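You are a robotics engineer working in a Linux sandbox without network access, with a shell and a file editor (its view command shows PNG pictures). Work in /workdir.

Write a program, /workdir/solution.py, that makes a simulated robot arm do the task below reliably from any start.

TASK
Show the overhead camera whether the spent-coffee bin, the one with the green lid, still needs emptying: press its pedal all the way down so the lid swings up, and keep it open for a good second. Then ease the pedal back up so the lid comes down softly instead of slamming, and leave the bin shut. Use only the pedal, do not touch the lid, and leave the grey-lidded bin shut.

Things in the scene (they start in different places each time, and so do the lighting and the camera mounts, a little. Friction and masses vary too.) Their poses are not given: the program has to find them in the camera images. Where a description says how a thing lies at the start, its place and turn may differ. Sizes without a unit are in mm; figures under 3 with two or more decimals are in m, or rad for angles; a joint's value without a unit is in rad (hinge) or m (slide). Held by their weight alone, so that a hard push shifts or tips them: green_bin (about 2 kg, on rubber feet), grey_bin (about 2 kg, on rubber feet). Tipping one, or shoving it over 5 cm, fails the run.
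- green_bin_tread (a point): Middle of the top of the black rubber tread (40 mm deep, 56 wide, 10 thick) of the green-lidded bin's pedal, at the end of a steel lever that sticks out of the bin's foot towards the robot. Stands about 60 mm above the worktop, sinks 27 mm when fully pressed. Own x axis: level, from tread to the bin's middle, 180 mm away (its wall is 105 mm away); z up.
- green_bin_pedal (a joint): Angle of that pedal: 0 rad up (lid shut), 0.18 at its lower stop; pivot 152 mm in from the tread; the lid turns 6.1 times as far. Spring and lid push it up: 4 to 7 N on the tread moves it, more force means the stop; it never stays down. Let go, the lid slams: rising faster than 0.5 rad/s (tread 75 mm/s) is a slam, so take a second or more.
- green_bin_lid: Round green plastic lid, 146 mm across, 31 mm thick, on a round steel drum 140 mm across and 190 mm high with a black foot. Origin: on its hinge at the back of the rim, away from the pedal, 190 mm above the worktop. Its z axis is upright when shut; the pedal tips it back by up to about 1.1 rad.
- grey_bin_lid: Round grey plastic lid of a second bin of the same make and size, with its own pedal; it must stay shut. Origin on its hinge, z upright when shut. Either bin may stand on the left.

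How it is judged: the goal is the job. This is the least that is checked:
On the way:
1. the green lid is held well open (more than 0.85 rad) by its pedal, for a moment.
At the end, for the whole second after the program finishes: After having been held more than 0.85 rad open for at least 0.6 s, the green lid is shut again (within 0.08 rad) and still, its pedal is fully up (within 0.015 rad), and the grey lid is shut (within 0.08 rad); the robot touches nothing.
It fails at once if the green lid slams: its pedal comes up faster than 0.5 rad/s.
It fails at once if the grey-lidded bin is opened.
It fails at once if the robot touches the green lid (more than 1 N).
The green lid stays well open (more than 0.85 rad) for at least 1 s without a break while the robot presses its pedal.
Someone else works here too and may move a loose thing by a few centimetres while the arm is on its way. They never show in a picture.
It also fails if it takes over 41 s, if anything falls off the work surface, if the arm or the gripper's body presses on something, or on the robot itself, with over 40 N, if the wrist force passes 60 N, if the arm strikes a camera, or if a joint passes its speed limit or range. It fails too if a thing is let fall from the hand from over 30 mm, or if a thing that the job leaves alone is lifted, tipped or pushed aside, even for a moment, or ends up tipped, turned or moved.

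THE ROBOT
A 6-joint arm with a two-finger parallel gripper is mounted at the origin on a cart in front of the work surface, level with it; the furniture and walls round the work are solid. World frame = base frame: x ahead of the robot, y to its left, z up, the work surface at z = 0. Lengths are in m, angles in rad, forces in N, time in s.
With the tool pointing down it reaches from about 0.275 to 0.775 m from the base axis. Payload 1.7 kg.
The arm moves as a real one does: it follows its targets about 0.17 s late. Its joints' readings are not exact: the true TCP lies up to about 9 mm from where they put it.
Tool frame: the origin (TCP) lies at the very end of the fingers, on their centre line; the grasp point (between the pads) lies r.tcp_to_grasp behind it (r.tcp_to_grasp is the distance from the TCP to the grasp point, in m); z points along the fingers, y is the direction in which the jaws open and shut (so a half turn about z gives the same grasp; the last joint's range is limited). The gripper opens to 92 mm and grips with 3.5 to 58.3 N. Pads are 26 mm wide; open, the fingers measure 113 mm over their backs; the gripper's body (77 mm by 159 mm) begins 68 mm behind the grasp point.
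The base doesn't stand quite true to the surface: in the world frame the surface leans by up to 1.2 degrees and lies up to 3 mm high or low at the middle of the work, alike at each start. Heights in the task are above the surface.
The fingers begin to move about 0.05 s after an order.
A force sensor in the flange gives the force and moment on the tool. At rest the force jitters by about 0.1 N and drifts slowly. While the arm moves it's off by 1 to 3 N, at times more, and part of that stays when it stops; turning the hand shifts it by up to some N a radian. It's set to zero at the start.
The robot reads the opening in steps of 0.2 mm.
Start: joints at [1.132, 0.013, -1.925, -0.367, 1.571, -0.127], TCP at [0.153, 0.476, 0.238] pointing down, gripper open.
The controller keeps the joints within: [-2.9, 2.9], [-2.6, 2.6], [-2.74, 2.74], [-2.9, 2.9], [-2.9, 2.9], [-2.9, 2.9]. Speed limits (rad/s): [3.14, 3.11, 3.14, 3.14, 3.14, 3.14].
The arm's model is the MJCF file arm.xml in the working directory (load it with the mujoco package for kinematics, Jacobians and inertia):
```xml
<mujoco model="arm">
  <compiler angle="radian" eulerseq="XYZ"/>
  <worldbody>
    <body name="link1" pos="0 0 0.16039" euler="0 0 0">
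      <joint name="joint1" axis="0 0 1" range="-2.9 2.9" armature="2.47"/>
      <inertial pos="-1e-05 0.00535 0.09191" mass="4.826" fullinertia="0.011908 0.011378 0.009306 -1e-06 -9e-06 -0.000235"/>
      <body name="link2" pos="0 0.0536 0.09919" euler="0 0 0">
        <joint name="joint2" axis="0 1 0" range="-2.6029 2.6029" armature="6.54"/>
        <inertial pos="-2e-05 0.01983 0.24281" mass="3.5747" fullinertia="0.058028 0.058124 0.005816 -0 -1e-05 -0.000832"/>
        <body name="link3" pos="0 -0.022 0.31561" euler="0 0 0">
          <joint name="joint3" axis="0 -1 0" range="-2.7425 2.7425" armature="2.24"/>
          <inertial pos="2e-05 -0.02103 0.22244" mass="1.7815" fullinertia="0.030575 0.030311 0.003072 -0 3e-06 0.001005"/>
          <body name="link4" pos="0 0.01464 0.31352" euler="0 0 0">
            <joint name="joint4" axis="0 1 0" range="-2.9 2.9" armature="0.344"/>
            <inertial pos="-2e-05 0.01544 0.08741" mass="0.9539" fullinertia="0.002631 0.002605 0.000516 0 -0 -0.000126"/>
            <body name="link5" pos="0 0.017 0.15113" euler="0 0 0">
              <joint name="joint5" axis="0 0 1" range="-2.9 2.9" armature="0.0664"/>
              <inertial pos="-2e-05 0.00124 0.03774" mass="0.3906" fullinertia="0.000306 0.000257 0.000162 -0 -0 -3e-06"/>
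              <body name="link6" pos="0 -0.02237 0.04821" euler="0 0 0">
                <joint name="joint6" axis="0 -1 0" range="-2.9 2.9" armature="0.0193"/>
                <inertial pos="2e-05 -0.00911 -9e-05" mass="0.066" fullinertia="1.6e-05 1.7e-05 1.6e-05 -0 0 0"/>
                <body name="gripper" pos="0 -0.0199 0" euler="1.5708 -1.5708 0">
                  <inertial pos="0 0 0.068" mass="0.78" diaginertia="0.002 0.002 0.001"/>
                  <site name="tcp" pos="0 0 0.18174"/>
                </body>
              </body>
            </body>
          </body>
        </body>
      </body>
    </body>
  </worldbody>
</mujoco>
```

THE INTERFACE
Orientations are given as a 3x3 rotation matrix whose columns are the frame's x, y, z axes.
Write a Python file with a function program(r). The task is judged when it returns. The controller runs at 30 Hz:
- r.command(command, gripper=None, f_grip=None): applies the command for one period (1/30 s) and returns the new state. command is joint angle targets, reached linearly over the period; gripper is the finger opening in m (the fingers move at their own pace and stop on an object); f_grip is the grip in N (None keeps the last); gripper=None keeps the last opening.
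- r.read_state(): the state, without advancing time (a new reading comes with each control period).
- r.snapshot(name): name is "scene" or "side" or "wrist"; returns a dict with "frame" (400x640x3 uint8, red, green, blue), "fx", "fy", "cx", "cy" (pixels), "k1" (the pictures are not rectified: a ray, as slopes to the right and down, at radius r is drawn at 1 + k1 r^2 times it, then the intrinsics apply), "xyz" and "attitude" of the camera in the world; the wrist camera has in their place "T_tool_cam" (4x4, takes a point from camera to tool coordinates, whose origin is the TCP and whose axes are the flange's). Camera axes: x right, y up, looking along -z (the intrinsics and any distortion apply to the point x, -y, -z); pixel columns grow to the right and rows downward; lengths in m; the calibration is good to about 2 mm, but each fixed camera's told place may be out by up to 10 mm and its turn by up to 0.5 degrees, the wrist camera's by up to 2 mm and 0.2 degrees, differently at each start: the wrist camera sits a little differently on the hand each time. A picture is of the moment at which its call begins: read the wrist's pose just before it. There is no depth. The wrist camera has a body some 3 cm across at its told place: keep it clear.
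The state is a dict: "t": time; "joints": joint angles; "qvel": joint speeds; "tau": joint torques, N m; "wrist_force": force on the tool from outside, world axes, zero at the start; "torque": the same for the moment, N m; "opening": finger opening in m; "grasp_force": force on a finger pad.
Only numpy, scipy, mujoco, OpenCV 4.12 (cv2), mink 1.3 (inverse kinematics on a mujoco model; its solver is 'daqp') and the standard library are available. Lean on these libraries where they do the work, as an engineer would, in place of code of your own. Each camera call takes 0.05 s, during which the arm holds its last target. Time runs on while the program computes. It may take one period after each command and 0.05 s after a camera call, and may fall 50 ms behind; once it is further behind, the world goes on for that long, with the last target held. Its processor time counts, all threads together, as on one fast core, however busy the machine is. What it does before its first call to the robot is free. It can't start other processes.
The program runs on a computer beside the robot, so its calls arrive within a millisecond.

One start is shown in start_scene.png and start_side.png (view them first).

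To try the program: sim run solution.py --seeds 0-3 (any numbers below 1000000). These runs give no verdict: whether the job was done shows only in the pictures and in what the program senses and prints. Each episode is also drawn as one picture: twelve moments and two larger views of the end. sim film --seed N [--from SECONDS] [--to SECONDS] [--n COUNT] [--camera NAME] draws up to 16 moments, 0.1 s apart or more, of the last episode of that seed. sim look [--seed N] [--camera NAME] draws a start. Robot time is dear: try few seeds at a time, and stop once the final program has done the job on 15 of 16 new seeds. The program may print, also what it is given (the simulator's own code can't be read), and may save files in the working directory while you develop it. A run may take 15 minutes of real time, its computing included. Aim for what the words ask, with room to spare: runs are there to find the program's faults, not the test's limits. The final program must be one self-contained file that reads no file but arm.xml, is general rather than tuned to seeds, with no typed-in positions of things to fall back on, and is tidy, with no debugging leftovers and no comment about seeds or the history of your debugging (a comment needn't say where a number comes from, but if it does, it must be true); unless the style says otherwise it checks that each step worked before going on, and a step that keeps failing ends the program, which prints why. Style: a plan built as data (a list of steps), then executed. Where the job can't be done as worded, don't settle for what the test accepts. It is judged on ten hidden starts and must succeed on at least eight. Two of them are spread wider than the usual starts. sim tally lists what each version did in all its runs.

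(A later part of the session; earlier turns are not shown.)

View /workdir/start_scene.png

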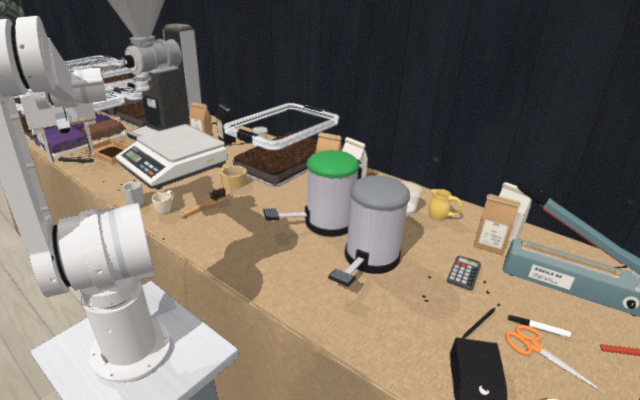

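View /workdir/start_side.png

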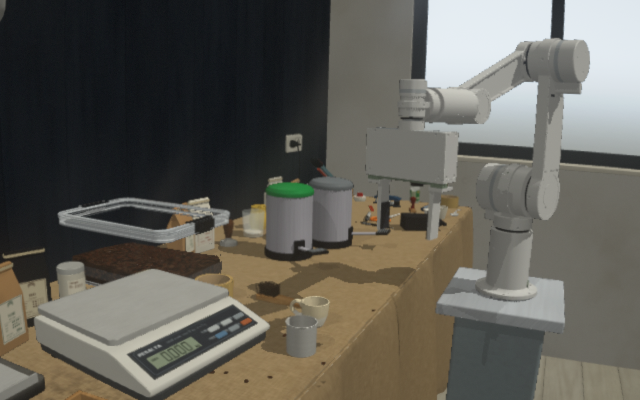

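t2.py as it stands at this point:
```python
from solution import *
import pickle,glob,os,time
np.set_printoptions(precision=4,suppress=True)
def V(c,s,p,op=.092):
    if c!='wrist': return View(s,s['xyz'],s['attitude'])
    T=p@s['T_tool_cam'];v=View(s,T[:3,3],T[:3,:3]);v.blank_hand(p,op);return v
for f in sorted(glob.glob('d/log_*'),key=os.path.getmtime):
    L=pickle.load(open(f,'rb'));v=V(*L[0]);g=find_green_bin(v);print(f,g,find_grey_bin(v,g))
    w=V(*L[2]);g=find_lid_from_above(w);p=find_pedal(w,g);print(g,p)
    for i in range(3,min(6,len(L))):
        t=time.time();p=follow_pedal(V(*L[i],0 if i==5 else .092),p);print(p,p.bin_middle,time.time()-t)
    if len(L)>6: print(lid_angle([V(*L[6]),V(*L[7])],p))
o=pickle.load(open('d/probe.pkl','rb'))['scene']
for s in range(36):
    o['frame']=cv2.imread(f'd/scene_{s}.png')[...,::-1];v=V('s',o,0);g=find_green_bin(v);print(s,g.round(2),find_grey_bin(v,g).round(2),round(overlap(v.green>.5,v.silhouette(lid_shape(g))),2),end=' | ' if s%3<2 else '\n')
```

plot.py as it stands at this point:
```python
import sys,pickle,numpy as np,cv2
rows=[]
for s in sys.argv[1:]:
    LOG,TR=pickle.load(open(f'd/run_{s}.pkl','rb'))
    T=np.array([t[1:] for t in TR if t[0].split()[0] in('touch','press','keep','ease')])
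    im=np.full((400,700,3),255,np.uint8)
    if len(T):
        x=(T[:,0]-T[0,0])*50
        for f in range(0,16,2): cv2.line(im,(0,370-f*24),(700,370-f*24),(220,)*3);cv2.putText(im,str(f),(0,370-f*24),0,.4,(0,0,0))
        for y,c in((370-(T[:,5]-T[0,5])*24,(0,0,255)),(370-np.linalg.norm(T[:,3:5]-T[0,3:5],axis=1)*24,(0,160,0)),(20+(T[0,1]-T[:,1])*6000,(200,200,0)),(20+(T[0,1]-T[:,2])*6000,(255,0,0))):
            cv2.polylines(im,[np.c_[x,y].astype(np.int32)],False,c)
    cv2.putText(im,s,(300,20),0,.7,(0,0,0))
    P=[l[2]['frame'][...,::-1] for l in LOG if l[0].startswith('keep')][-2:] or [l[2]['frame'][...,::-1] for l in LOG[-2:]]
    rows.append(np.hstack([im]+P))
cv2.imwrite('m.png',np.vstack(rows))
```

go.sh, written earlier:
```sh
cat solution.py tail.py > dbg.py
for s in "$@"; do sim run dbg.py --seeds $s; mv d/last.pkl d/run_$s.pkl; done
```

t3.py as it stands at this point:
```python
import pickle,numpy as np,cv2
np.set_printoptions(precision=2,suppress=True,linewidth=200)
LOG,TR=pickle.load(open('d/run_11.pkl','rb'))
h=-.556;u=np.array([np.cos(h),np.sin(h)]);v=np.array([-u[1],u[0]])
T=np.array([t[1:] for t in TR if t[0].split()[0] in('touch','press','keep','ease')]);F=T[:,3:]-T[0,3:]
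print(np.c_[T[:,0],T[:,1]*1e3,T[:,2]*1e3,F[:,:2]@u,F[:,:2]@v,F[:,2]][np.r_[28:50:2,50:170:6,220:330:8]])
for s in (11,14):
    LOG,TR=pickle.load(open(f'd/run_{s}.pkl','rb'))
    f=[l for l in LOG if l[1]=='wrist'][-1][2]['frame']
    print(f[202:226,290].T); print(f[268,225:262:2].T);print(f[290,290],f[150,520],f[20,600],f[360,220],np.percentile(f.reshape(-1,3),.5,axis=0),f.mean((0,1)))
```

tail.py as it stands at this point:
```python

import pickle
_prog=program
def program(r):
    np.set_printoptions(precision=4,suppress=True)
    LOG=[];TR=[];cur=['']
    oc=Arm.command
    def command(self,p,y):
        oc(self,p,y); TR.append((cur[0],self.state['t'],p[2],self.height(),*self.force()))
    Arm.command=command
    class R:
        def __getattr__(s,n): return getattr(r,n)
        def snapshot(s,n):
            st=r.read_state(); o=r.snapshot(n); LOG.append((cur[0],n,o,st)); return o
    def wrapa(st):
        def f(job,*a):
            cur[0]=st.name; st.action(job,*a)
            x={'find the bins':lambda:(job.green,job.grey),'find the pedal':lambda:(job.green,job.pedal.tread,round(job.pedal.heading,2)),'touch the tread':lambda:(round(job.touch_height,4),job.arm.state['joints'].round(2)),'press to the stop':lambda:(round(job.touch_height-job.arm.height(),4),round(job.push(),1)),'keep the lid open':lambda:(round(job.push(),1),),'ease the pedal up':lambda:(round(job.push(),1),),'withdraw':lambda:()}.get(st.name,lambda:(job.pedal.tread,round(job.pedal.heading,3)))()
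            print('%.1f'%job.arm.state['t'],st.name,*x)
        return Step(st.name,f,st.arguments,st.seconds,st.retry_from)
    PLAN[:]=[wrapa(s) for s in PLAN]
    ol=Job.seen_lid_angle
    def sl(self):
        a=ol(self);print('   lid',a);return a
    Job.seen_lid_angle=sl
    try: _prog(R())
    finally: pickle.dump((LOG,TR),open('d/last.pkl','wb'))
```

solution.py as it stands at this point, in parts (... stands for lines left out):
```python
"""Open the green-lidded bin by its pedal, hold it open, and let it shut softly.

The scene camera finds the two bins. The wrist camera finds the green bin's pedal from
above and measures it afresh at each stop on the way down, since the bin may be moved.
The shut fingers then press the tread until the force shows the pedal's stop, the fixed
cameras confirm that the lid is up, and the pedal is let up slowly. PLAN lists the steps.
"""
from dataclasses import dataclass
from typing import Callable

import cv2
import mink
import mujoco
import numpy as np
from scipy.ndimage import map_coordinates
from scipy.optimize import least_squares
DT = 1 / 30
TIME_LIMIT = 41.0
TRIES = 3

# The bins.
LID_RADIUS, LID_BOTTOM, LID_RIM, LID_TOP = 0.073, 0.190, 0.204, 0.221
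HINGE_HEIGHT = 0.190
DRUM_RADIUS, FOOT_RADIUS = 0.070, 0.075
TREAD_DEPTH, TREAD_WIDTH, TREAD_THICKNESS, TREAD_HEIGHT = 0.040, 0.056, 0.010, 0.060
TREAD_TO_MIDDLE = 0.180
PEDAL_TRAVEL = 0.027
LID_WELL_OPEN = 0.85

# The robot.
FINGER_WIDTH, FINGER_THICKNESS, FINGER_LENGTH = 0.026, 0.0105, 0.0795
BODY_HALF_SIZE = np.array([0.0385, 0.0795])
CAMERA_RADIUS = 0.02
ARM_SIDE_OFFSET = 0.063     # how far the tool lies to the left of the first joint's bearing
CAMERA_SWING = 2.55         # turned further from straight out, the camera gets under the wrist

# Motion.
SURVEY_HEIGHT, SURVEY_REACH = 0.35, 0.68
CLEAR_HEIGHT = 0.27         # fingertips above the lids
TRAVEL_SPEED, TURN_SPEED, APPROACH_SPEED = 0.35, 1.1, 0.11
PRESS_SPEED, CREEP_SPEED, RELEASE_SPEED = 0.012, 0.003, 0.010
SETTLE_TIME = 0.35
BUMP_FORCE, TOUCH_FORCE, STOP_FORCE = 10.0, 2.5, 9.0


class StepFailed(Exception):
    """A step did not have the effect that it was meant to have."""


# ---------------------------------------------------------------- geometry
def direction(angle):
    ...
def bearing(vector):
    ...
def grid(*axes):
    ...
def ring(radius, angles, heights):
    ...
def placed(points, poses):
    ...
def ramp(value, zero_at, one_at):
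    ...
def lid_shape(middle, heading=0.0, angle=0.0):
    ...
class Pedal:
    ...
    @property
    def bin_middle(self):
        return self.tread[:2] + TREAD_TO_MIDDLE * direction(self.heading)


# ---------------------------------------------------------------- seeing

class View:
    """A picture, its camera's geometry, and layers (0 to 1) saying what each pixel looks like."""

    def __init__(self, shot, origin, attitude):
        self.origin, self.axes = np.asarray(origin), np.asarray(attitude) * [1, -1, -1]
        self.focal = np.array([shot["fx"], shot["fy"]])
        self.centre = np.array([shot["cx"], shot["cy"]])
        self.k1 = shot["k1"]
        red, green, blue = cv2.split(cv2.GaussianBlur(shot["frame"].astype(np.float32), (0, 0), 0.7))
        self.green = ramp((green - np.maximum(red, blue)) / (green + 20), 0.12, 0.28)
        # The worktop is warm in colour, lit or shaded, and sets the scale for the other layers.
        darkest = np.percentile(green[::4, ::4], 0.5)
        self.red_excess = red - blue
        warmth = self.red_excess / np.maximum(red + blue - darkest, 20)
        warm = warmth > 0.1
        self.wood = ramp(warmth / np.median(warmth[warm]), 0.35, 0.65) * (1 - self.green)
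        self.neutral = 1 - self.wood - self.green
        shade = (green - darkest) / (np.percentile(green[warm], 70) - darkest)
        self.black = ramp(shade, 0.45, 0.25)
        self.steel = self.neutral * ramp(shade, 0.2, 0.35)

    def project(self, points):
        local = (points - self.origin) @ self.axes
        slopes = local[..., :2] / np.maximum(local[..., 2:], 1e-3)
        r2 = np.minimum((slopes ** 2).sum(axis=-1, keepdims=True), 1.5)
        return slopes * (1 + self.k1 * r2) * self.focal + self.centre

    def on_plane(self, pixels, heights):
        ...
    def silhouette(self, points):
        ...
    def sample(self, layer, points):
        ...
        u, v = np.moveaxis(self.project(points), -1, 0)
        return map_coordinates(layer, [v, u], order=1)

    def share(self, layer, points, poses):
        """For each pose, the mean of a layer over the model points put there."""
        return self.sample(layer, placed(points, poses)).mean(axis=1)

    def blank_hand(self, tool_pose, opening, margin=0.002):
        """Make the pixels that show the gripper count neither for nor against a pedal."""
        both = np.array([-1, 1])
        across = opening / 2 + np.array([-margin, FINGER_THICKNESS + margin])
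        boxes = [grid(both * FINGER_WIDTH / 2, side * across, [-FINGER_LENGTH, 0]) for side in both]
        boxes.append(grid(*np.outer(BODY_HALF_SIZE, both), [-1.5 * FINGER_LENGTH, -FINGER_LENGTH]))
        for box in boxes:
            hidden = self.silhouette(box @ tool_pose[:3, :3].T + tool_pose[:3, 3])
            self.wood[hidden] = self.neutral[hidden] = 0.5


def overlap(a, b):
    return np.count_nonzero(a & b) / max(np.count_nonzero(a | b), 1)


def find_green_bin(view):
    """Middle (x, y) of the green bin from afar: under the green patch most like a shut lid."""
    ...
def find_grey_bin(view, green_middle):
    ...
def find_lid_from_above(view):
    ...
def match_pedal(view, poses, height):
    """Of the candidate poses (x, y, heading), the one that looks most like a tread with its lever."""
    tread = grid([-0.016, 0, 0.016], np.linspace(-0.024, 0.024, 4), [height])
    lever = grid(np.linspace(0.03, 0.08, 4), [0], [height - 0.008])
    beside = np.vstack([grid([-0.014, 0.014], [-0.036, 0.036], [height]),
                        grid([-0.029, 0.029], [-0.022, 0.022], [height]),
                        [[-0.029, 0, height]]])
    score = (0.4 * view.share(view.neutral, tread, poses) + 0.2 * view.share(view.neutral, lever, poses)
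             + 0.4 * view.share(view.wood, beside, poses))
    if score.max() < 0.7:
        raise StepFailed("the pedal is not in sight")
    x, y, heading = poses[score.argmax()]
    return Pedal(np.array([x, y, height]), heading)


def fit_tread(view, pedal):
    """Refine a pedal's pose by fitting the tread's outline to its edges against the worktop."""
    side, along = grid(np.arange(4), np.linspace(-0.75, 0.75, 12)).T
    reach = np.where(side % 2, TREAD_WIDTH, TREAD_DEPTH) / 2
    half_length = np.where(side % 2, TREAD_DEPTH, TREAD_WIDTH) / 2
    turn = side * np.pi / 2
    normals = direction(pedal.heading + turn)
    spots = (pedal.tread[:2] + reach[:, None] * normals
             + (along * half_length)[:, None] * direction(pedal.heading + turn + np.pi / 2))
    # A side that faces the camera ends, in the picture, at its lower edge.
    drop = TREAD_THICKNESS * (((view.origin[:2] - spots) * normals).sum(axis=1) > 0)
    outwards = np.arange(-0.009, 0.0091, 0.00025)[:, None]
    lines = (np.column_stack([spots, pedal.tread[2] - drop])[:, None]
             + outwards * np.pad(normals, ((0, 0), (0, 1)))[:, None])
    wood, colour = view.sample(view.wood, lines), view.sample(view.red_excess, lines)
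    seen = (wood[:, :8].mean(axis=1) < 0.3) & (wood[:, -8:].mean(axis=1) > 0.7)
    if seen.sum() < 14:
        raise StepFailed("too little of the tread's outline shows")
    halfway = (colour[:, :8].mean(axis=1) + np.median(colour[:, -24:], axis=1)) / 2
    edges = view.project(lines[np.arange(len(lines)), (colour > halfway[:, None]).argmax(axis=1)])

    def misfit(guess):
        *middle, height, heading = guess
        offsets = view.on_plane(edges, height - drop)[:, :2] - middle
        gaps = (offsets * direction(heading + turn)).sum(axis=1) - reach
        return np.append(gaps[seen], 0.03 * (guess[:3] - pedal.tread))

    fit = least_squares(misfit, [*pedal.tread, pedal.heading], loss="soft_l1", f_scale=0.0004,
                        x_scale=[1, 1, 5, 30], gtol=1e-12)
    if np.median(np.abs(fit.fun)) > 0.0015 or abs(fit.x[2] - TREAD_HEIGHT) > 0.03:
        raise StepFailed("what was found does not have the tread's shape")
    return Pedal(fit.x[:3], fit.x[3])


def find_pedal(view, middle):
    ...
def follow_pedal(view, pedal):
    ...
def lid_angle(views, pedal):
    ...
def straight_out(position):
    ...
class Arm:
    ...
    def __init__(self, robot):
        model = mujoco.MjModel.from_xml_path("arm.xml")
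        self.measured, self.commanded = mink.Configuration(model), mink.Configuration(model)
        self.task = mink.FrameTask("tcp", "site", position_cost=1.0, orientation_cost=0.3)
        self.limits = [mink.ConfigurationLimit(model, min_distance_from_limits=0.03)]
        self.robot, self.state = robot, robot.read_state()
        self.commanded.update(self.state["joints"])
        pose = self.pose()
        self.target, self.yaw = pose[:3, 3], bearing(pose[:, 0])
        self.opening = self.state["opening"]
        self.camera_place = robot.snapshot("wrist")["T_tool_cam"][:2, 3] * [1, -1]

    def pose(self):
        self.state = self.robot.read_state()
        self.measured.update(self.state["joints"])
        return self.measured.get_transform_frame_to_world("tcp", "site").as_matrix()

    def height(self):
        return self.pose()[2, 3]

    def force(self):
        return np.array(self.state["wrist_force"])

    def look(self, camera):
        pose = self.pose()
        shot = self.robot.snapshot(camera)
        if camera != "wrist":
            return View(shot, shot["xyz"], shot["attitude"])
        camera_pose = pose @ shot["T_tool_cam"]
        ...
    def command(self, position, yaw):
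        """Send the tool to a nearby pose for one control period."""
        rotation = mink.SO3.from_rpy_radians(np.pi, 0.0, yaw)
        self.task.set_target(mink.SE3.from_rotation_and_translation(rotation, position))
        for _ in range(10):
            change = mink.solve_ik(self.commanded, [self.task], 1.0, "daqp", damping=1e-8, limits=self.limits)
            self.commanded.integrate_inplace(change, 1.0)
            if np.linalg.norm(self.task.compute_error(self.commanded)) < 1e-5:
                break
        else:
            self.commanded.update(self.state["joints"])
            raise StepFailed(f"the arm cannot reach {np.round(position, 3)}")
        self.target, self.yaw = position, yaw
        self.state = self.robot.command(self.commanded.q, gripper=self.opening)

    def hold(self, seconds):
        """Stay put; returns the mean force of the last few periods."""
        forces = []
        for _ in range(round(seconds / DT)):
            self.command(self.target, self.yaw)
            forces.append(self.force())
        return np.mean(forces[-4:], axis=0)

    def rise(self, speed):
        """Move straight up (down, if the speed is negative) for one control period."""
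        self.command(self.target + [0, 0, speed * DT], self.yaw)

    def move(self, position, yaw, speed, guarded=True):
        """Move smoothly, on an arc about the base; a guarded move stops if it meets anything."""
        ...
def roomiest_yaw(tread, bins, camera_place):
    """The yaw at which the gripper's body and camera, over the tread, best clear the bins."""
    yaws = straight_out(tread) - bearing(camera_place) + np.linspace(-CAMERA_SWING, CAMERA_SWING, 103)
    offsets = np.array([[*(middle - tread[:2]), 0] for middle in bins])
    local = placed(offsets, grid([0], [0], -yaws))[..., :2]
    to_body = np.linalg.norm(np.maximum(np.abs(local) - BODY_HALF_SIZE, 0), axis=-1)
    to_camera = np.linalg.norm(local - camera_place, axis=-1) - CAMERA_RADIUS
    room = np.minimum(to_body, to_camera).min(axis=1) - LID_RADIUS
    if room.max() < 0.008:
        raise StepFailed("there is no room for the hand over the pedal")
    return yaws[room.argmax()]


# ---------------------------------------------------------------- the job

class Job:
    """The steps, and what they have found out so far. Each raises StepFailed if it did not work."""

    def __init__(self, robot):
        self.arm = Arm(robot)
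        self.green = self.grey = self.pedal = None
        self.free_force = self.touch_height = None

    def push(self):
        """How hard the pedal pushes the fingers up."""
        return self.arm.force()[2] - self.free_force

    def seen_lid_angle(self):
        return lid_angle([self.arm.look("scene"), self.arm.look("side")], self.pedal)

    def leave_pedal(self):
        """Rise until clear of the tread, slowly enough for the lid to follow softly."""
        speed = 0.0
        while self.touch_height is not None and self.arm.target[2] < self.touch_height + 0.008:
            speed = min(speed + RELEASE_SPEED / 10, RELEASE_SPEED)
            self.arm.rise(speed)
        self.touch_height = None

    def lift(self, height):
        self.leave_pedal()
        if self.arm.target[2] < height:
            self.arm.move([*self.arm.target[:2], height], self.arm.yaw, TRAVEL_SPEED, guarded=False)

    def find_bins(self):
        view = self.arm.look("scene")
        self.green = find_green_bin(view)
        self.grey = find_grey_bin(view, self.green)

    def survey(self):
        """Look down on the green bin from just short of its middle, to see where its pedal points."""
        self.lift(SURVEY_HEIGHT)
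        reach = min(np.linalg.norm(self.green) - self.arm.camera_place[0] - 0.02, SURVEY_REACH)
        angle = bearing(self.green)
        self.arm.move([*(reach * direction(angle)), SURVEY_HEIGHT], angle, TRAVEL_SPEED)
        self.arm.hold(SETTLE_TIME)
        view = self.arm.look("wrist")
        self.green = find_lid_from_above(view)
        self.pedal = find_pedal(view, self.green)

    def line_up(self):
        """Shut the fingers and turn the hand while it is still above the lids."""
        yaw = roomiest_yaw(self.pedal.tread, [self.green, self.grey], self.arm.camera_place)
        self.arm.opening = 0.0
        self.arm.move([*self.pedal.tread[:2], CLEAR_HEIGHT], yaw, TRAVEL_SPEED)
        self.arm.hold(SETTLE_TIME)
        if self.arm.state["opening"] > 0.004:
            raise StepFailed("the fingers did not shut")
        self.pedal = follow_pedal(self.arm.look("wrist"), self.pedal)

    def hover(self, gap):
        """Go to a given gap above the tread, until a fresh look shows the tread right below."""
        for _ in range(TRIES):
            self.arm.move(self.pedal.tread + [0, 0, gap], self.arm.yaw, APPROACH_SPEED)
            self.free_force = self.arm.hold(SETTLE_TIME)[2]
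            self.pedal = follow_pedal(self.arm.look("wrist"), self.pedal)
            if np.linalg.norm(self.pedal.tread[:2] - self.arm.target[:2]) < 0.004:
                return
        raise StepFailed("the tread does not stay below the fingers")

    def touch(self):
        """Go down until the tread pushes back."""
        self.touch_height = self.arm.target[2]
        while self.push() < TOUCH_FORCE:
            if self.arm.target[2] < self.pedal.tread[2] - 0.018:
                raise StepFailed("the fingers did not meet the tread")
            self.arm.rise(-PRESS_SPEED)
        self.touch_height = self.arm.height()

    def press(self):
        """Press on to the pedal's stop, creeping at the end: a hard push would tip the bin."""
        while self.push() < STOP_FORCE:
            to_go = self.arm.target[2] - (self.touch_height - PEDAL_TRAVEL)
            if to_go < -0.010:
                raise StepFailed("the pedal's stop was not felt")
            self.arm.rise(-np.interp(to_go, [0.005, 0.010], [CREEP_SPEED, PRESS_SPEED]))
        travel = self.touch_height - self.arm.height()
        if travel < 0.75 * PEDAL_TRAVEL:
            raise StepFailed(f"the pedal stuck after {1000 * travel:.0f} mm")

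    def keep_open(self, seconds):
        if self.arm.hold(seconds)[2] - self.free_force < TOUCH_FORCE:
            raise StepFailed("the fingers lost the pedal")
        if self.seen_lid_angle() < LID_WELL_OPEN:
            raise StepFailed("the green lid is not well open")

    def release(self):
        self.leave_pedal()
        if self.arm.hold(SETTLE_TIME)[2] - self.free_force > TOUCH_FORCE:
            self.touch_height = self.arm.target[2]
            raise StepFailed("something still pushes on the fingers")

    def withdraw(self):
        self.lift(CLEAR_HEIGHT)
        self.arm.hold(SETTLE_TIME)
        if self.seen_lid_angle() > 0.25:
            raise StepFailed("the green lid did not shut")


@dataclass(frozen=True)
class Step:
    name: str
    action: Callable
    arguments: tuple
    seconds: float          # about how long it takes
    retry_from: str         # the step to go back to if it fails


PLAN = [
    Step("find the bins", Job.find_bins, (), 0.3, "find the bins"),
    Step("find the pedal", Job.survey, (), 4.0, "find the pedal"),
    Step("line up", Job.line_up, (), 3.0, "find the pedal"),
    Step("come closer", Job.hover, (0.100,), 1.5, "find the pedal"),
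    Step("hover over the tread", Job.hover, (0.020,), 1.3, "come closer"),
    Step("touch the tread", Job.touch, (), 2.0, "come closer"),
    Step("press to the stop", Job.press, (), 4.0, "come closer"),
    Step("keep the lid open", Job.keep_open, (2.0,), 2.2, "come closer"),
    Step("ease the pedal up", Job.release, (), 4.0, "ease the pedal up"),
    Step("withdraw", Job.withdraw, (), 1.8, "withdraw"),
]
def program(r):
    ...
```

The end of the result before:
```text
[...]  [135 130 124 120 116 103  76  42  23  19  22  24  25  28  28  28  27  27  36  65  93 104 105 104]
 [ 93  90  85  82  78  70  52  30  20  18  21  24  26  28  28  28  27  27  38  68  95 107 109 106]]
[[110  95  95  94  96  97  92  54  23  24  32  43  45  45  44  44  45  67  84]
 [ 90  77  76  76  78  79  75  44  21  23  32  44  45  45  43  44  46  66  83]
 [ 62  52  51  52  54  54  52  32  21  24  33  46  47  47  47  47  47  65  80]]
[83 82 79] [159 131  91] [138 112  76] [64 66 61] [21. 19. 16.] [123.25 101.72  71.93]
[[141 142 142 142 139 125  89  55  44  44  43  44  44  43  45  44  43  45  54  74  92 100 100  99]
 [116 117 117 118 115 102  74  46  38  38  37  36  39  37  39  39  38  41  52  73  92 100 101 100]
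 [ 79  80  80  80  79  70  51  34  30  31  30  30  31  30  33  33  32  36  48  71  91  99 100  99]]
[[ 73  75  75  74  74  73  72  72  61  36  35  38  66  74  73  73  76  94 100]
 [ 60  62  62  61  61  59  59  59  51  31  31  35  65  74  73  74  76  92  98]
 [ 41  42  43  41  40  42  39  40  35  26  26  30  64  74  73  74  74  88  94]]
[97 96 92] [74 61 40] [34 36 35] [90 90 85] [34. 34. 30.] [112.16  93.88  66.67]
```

```bash
cd /workdir; python - <<'E'
b=open('solution.py').read()
def rep(a,z,new):
    global b
    i=b.index(a);j=b.index(z,i);b=b[:i]+new+b[j:]
rep("class View:","class View:",'''def without_glare(frame):
    """The picture, smoothed, less the veil of its own mean colour that lens glare lays over it."""
    light = (cv2.GaussianBlur(frame.astype(np.float32), (0, 0), 0.7) / 255) ** GAMMA
    some = light[::3, ::3].reshape(-1, 3)
    mean = some.mean(axis=0)
    veil = 0.9 * mean * (np.percentile(some, 0.2, axis=0) / mean).min()
    return 255 * np.maximum(light - veil, 0.002) ** (1 / GAMMA)


''')
rep("        red, green, blue = cv2.split","    def project",'''        red, green, blue = cv2.split(without_glare(shot["frame"]))
        self.green = ramp((green - np.maximum(red, blue)) / (green + 20), 0.15, 0.35)
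        # The worktop is warm in colour, lit or shaded, and sets the scale for the other layers.
        self.red_excess = red - blue
        warmth = self.red_excess / np.maximum(red + blue, 90)
        warm = warmth > 0.1
        self.wood = ramp(warmth / np.median(warmth[warm]), 0.4, 0.7) * (1 - self.green)
        self.neutral = 1 - self.wood - self.green
        shade = green / np.percentile(green[warm], 70)
        self.black = ramp(shade, 0.45, 0.25)
        self.steel = self.neutral * ramp(shade, 0.25, 0.4)

''')
b=b.replace("TRIES = 3\n","TRIES = 3\nGAMMA = 2.2\n")
open('solution.py','w').write(b)
E
python t2.py | tail -12
cat > t4.py <<'E'
import solution
from solution import *
import pickle,glob,os,sys
np.set_printoptions(precision=4,suppress=True)
src=open('solution.py').read().replace("    if score.max() < 0.7:","    print('  score %.2f'%score.max(),end=' ')\n    if score.max() < 0.7:").replace("    if np.median(np.abs(fit.fun))","    print(seen.sum(),'%.1f'%(1e3*np.median(np.abs(fit.fun))),end=' ')\n    if np.median(np.abs(fit.fun))")
exec(src)
c=mink.Configuration(mujoco.MjModel.from_xml_path('arm.xml'))
def W(s,st):
    c.update(st['joints']);p=c.get_transform_frame_to_world('tcp','site').as_matrix()
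    T=p@s['T_tool_cam'];v=View(s,T[:3,3],T[:3,:3]);v.blank_hand(p,st['opening']);return v
ims=[]
for s in sys.argv[1:]:
    LOG,TR=pickle.load(open(f'd/run_{s}.pkl','rb'))
    for n,cam,sh,st in LOG[1:]:
        if cam!='wrist':continue
        v=W(sh,st)
        try: p=find_pedal(v,find_lid_from_above(v)) if n=='find the pedal' else follow_pedal(v,p)
        except StepFailed as e: print('FAIL',e)
        print(s,n,p.tread,round(p.heading,3))
        u=v.project(p.tread).astype(int)
        a=cv2.getRectSubPix(sh['frame'][...,::-1].copy(),(160,130),tuple(map(float,u)));b=cv2.getRectSubPix(np.dstack([(v.wood*255).astype(np.uint8)]*3),(160,130),tuple(map(float,u)))
        ims.append(np.vstack([a,b]))
while len(ims)%10: ims.append(ims[0]*0)
cv2.imwrite('m.png',np.vstack([np.hstack(ims[i:i+10]) for i in range(0,len(ims),10)]))
E
python t4.py 11 14
cat > t5.py <<'E'
from solution import *
import pickle
L=pickle.load(open('d/log_191513.pkl','rb'))
c,s,p=L[4];T=p@s['T_tool_cam'];v=View(s,T[:3,3],T[:3,:3])
t=v.on_plane(np.array([[304.,200]]),.063)[0]
for z in(.03,.04,.05): print(z,np.linalg.norm(v.on_plane(np.array([[312.,307]]),z)[0,:2]-t[:2]))
s=L[6][1];cv2.imwrite('m2.png',np.hstack([cv2.resize(f[180:260,200:320,::-1],None,fx=7,fy=7,interpolation=cv2.INTER_CUBIC) for f in (s['frame'],[l for l in pickle.load(open('d/run_11.pkl','rb'))[0] if l[0].startswith('keep')][0][2]['frame'])]))
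E
python t5.py
```

View /workdir/m.png

View /workdir/m2.png

```text
0 [0.69 0.11] [ 0.72 -0.24] 0.81 | 1 [ 0.56 -0.19] [0.69 0.13] 0.8 | 2 [0.69 0.16] [ 0.68 -0.16] 0.81
3 [ 0.58 -0.17] [0.6  0.18] 0.79 | 4 [0.68 0.22] [ 0.62 -0.23] 0.8 | 5 [ 0.54 -0.28] [0.55 0.11] 0.78
6 [0.62 0.08] [ 0.7  -0.18] 0.8 | 7 [ 0.55 -0.24] [0.67 0.08] 0.77 | 8 [0.62 0.08] [ 0.7  -0.19] 0.77
9 [ 0.63 -0.2 ] [0.62 0.18] 0.79 | 10 [0.65 0.09] [ 0.63 -0.26] 0.8 | 11 [0.65 0.13] [ 0.56 -0.08] 0.79
12 [ 0.7  -0.15] [0.62 0.32] 0.79 | 13 [ 0.69 -0.07] [0.75 0.17] 0.79 | 14 [ 0.58 -0.13] [0.59 0.18] 0.78
15 [0.63 0.1 ] [ 0.65 -0.25] 0.79 | 16 [ 0.6  -0.13] [0.67 0.08] 0.79 | 17 [0.68 0.12] [ 0.55 -0.29] 0.8
18 [ 0.61 -0.2 ] [0.64 0.2 ] 0.77 | 19 [ 0.54 -0.29] [0.59 0.23] 0.77 | 20 [ 0.6  -0.19] [0.64 0.07] 0.79
21 [0.68 0.02] [ 0.65 -0.15] 0.8 | 22 [ 0.57 -0.25] [0.65 0.  ] 0.78 | 23 [0.73 0.05] [ 0.64 -0.15] 0.8
24 [ 0.59 -0.13] [0.56 0.23] 0.78 | 25 [0.58 0.1 ] [ 0.51 -0.33] 0.75 | 26 [0.62 0.12] [ 0.66 -0.17] 0.8
27 [ 0.68 -0.19] [0.68 0.22] 0.8 | 28 [0.6  0.11] [ 0.65 -0.09] 0.78 | 29 [0.63 0.15] [ 0.66 -0.15] 0.79
30 [0.66 0.13] [ 0.67 -0.2 ] 0.8 | 31 [ 0.6  -0.12] [0.63 0.08] 0.79 | 32 [ 0.66 -0.2 ] [0.67 0.04] 0.79
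33 [ 0.71 -0.17] [0.64 0.05] 0.8 | 34 [0.62 0.22] [ 0.64 -0.2 ] 0.79 | 35 [ 0.71 -0.15] [0.6  0.02] 0.8
  score 1.00 11 find the pedal [0.4554 0.2091 0.06  ] -0.527
  score 0.94 42 0.3 44 0.3 11 line up [0.4618 0.2127 0.0446] -0.543
  score 0.90 42 0.3 38 0.1 11 come closer [0.4608 0.2125 0.0545] -0.554
  score 0.73 29 0.1 27 0.0 11 hover over the tread [0.4608 0.2123 0.0566] -0.555
  score 0.99 14 find the pedal [ 0.4181 -0.2291  0.06  ] 0.511
  score 0.91 43 0.3 44 0.3 14 line up [ 0.4248 -0.2241  0.0574] 0.482
  score 0.86 39 0.1 39 0.1 14 come closer [ 0.4243 -0.2239  0.0634] 0.498
  score 0.90 42 0.3 44 0.3 14 come closer [ 0.4234 -0.2245  0.0621] 0.482
  score 0.85 39 0.1 39 0.1 14 come closer [ 0.4243 -0.2239  0.0633] 0.496
  score 0.99 14 find the pedal [ 0.4194 -0.2281  0.06  ] 0.482
  score 0.91 43 0.3 44 0.3 14 line up [ 0.4249 -0.2241  0.0574] 0.488
  score 0.87 39 0.1 39 0.0 14 come closer [ 0.4242 -0.2239  0.0636] 0.491
  score 0.73 28 0.1 27 0.1 14 hover over the tread [ 0.4242 -0.2236  0.0666] 0.493
  score 0.82 40 0.3 38 0.1 14 come closer [ 0.4242 -0.224   0.0642] 0.492
  score 0.73 28 0.1 26 0.1 14 hover over the tread [ 0.4242 -0.2236  0.0666] 0.492
  score 0.82 37 0.1 39 0.2 14 come closer [ 0.4243 -0.2239  0.0635] 0.494
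  score 0.73 28 0.1 27 0.1 14 hover over the tread [ 0.4243 -0.2236  0.0664] 0.492
0.03 0.11334800502122623
0.04 0.1070574587861006
0.05 0.10076862446157026
```

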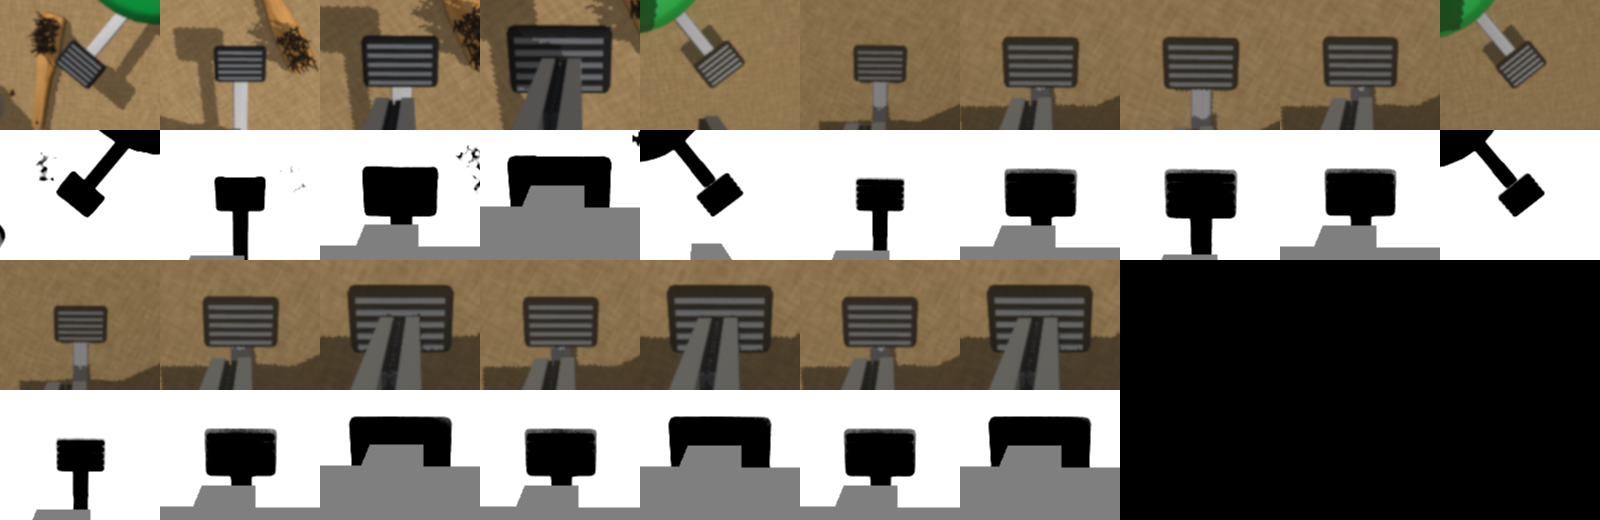

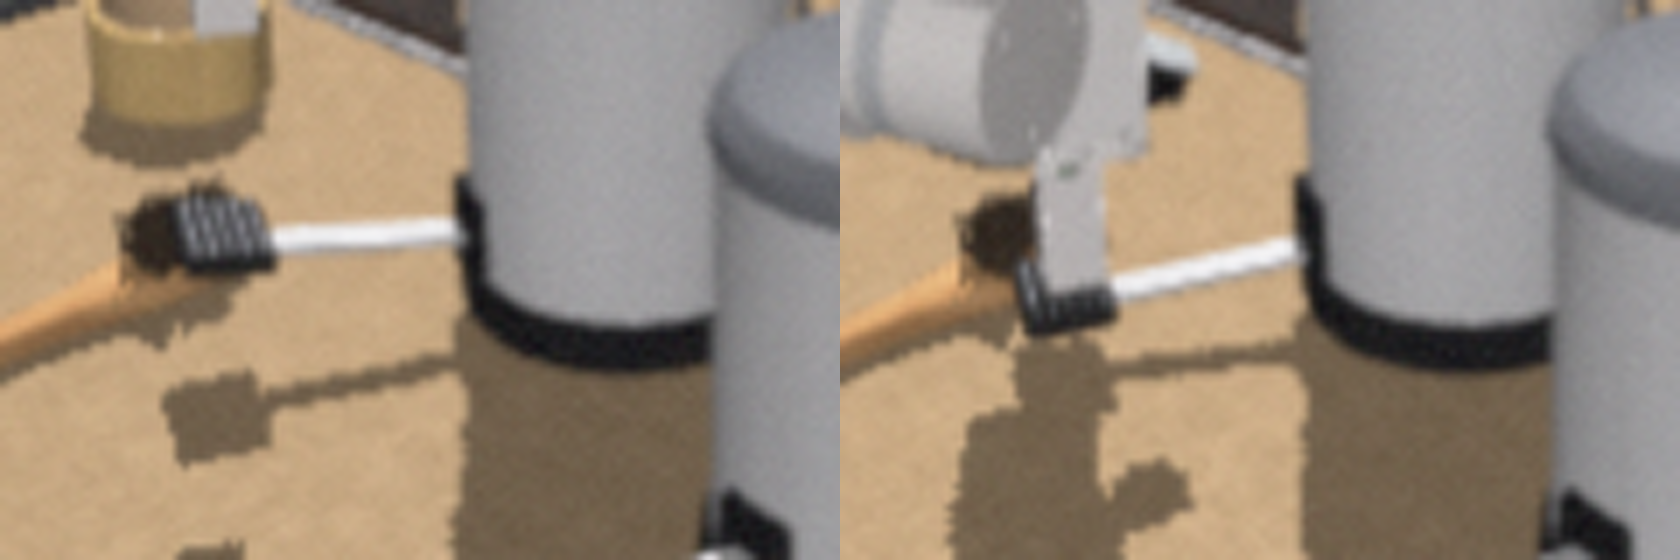

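```bash
cd /workdir; python - <<'E'
b=open('solution.py').read()
def rep(a,z,new):
    global b
    i=b.index(a);j=b.index(z,i);b=b[:i]+new+b[j:]
rep("    def blank_hand","def overlap",'''    def blank_fingers(self, tool_pose, opening, margin=0.002):
        """Make the pixels that show the fingers count neither for nor against a pedal."""
        across = opening / 2 + np.array([-margin, FINGER_THICKNESS + margin])
        for side in (-1, 1):
            finger = grid([-FINGER_WIDTH / 2, FINGER_WIDTH / 2], side * across, [-FINGER_LENGTH, 0])
            hidden = self.silhouette(finger @ tool_pose[:3, :3].T + tool_pose[:3, 3])
            self.wood[hidden] = self.neutral[hidden] = 0.5


''')
b=b.replace("blank_hand","blank_fingers").replace("0.026, 0.0105, 0.0795","0.026, 0.0105, 0.10")
b=b.replace("PEDAL_TRAVEL = 0.027\n","PEDAL_TRAVEL = 0.027\nPIVOT_BEHIND, PIVOT_BELOW = 0.152, 0.030    # from the tread\n")
b=b.replace("BUMP_FORCE, TOUCH_FORCE, STOP_FORCE = 10.0, 2.5, 9.0\n","""BUMP_FORCE, TOUCH_FORCE, PRESS_FORCE_LIMIT = 10.0, 2.5, 10.0
STOP_FORCE_RISE = 2.5       # over the force that kept the pedal moving
SIDE_GIVE = 0.0003          # m/s for each N of sideways force on the fingers
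""")
rep("    def rise(self","    def move",'''    def shift(self, offset):
        """Move by a small offset in one control period."""
        self.command(self.target + offset, self.yaw)

''')
rep("    def push(self","    def seen_lid",'''    def load(self):
        """The force on the fingers, less what the sensor read while they touched nothing."""
        return self.arm.force() - self.free_force

    def depth(self):
        """How far the fingers have been sent below where they met the tread."""
        return self.touch_height - self.arm.target[2]

    def ride_pedal(self, speed):
        """Go down (up, if negative) for one period on the tread's arc, giving way to side force."""
        sideways = np.zeros(2)
        if self.depth() > 0:
            inwards = speed * (self.depth() - PIVOT_BELOW) / PIVOT_BEHIND
            sideways = inwards * direction(self.pedal.heading) + SIDE_GIVE * self.load()[:2]
        self.arm.shift(np.append(sideways, -speed) * DT)

''')
b=b.replace("self.arm.target[2] < self.touch_height + 0.008","self.depth() > -0.008").replace("self.arm.rise(speed)","self.ride_pedal(-speed)")
b=b.replace("self.free_force = self.arm.hold(SETTLE_TIME)[2]","self.arm.hold(SETTLE_TIME)")
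rep("    def touch(self","    def withdraw",'''    def touch(self):
        """Go down until the tread pushes back."""
        self.arm.hold(0.2)
        self.free_force = self.arm.force()
        while self.load()[2] < TOUCH_FORCE:
            if self.arm.target[2] < self.pedal.tread[2] - 0.015:
                self.touch_height = self.pedal.tread[2]     # so that the way back is gentle too
                raise StepFailed("the fingers did not meet the tread")
            self.arm.shift([0, 0, -PRESS_SPEED * DT])
        self.touch_height = self.arm.height()

    def press(self):
        """Press on to the pedal's stop, creeping at the end: a hard push would tip the bin."""
        moving_forces = deque([self.load()[2]], maxlen=45)
        while (force := self.load()[2]) < PRESS_FORCE_LIMIT:
            to_go = PEDAL_TRAVEL - self.depth()
            if to_go < 0.005 and force > np.median(moving_forces) + STOP_FORCE_RISE:
                break
            if to_go < -0.007:
                raise StepFailed("the pedal's stop was not felt")
            moving_forces.append(force)
            self.ride_pedal(np.interp(to_go, [0.004, 0.009], [CREEP_SPEED, PRESS_SPEED]))
        travel = self.touch_height - self.arm.height()
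        if travel < 0.75 * PEDAL_TRAVEL:
            raise StepFailed(f"the pedal stuck after {1000 * travel:.0f} mm")

    def keep_open(self, seconds):
        self.arm.hold(seconds)
        if self.load()[2] < TOUCH_FORCE:
            raise StepFailed("the fingers lost the pedal")
        if self.seen_lid_angle() < LID_WELL_OPEN:
            raise StepFailed("the green lid is not well open")

    def release(self):
        self.leave_pedal()
        self.arm.hold(SETTLE_TIME)
        if self.load()[2] > TOUCH_FORCE:
            self.touch_height = self.arm.target[2]          # so that the next try rises further
            raise StepFailed("something still pushes on the fingers")

''')
rep("    def force(self","    def look",'''    def force(self):
        return np.mean(self.recent_forces, axis=0)

''')
rep("    def hold(self","    def shift",'''    def hold(self, seconds):
        for _ in range(round(seconds / DT)):
            self.command(self.target, self.yaw)

''')
b=b.replace('''        self.opening = self.state["opening"]
''','''        self.opening = self.state["opening"]
        self.recent_forces = deque([self.state["wrist_force"]], maxlen=3)
''').replace('''gripper=self.opening)
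''','''gripper=self.opening)
        self.recent_forces.append(self.state["wrist_force"])
''').replace("from dataclasses","from collections import deque\nfrom dataclasses")
open('solution.py','w').write(b)
E
sed -i 's/blank_hand/blank_fingers/' t2.py t4.py; sed -i 's/round(job.push(),1)/job.load().round(1)/g' tail.py
python t4.py 11 14 | grep hover; sh go.sh 14 21 22; python plot.py 14 21 22
```

View /workdir/m.png

```text
  score 0.82 33 0.2 34 0.1 11 hover over the tread [0.4608 0.2122 0.0559] -0.551
  score 0.82 33 0.2 33 0.1 14 hover over the tread [ 0.4246 -0.2236  0.0652] 0.498
  score 0.82 32 0.2 33 0.1 14 hover over the tread [ 0.4245 -0.2236  0.0652] 0.496
  score 0.81 32 0.2 33 0.1 14 hover over the tread [ 0.4245 -0.2236  0.0652] 0.501
seed 14: ran (23.18 s, 0.05 s of it while the program computed)
  peaks (forces smoothed over 0.04 s; joint_speed as a share of its limit): {'wrist_N': 12.04, 'joint_speed': 0.56}
  printed:
    0.1 find the bins [ 0.5742 -0.1304] [0.5922 0.1856]
    3.4 find the pedal [ 0.5791 -0.1411] [ 0.4195 -0.2283  0.06  ] 0.48
    5.9 line up [ 0.4248 -0.2241  0.0573] 0.483
    7.3 come closer [ 0.4243 -0.224   0.0632] 0.493
    8.4 hover over the tread [ 0.4246 -0.2235  0.065 ] 0.499
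    9.8 touch the tread 0.071 [-0.62  0.34 -2.22 -0.99  1.57  2.03]
    14.0 press to the stop 0.0272 [-6.8 -0.9  7.1]
       lid 1.2000000000000002
    16.1 keep the lid open [-7.1 -1.1  8.5]
    20.4 ease the pedal up [ 0.4 -0.5 -0.6]
       lid 0.0
    21.8 withdraw
    done: the green lid was held open and is shut again
seed 14 drawn, picture: /workdir/pics/film_8_14.png
1 run
seed 21: ran (23.12 s, 0.06 s of it while the program computed)
  peaks (forces smoothed over 0.04 s; joint_speed as a share of its limit): {'wrist_N': 10.39, 'joint_speed': 0.59}
  printed:
    0.1 find the bins [0.6553 0.0191] [ 0.6253 -0.1609]
    3.3 find the pedal [0.6433 0.0053] [0.5002 0.1065 0.06  ] -0.65
    5.9 line up [0.5006 0.1095 0.054 ] -0.624
    7.4 come closer [0.5005 0.1092 0.058 ] -0.62
    8.5 hover over the tread [0.5007 0.1087 0.059 ] -0.613
    10.0 touch the tread 0.0645 [ 0.09  0.43 -2.11 -0.97  1.57 -2.43]
    14.0 press to the stop 0.0277 [ 2.4 -4.2  8.6]
       lid 1.1
    16.1 keep the lid open [ 1.3 -2.5 10.7]
    20.3 ease the pedal up [-0.2  0.   0.5]
       lid 0.0
    21.8 withdraw
    done: the green lid was held open and is shut again
seed 21 drawn, picture: /workdir/pics/film_9_21.png
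1 run
seed 22: ran (23.53 s)
  peaks (forces smoothed over 0.04 s; joint_speed as a share of its limit): {'wrist_N': 10.29, 'joint_speed': 0.6}
  printed:
    0.1 find the bins [ 0.5219 -0.2769] [ 0.6039 -0.0329]
    3.4 find the pedal [ 0.546  -0.2729] [ 0.3665 -0.2677  0.06  ] -0.07
    6.2 line up [ 0.3713 -0.2661  0.0582] -0.044
    7.6 come closer [ 0.3706 -0.2654  0.0679] -0.027
    8.7 hover over the tread [ 0.3722 -0.266   0.0651] -0.04
    10.5 touch the tread 0.0716 [-0.76  0.28 -2.31 -1.02  1.57  2.37]
    14.4 press to the stop 0.0278 [3.5 2.4 8. ]
       lid 1.1
    16.5 keep the lid open [ 1.4  2.2 10.1]
    20.7 ease the pedal up [ 1.2  0.5 -0.2]
       lid 0.0
    22.2 withdraw
    done: the green lid was held open and is shut again
seed 22 drawn, picture: /workdir/pics/film_10_22.png
1 run
```

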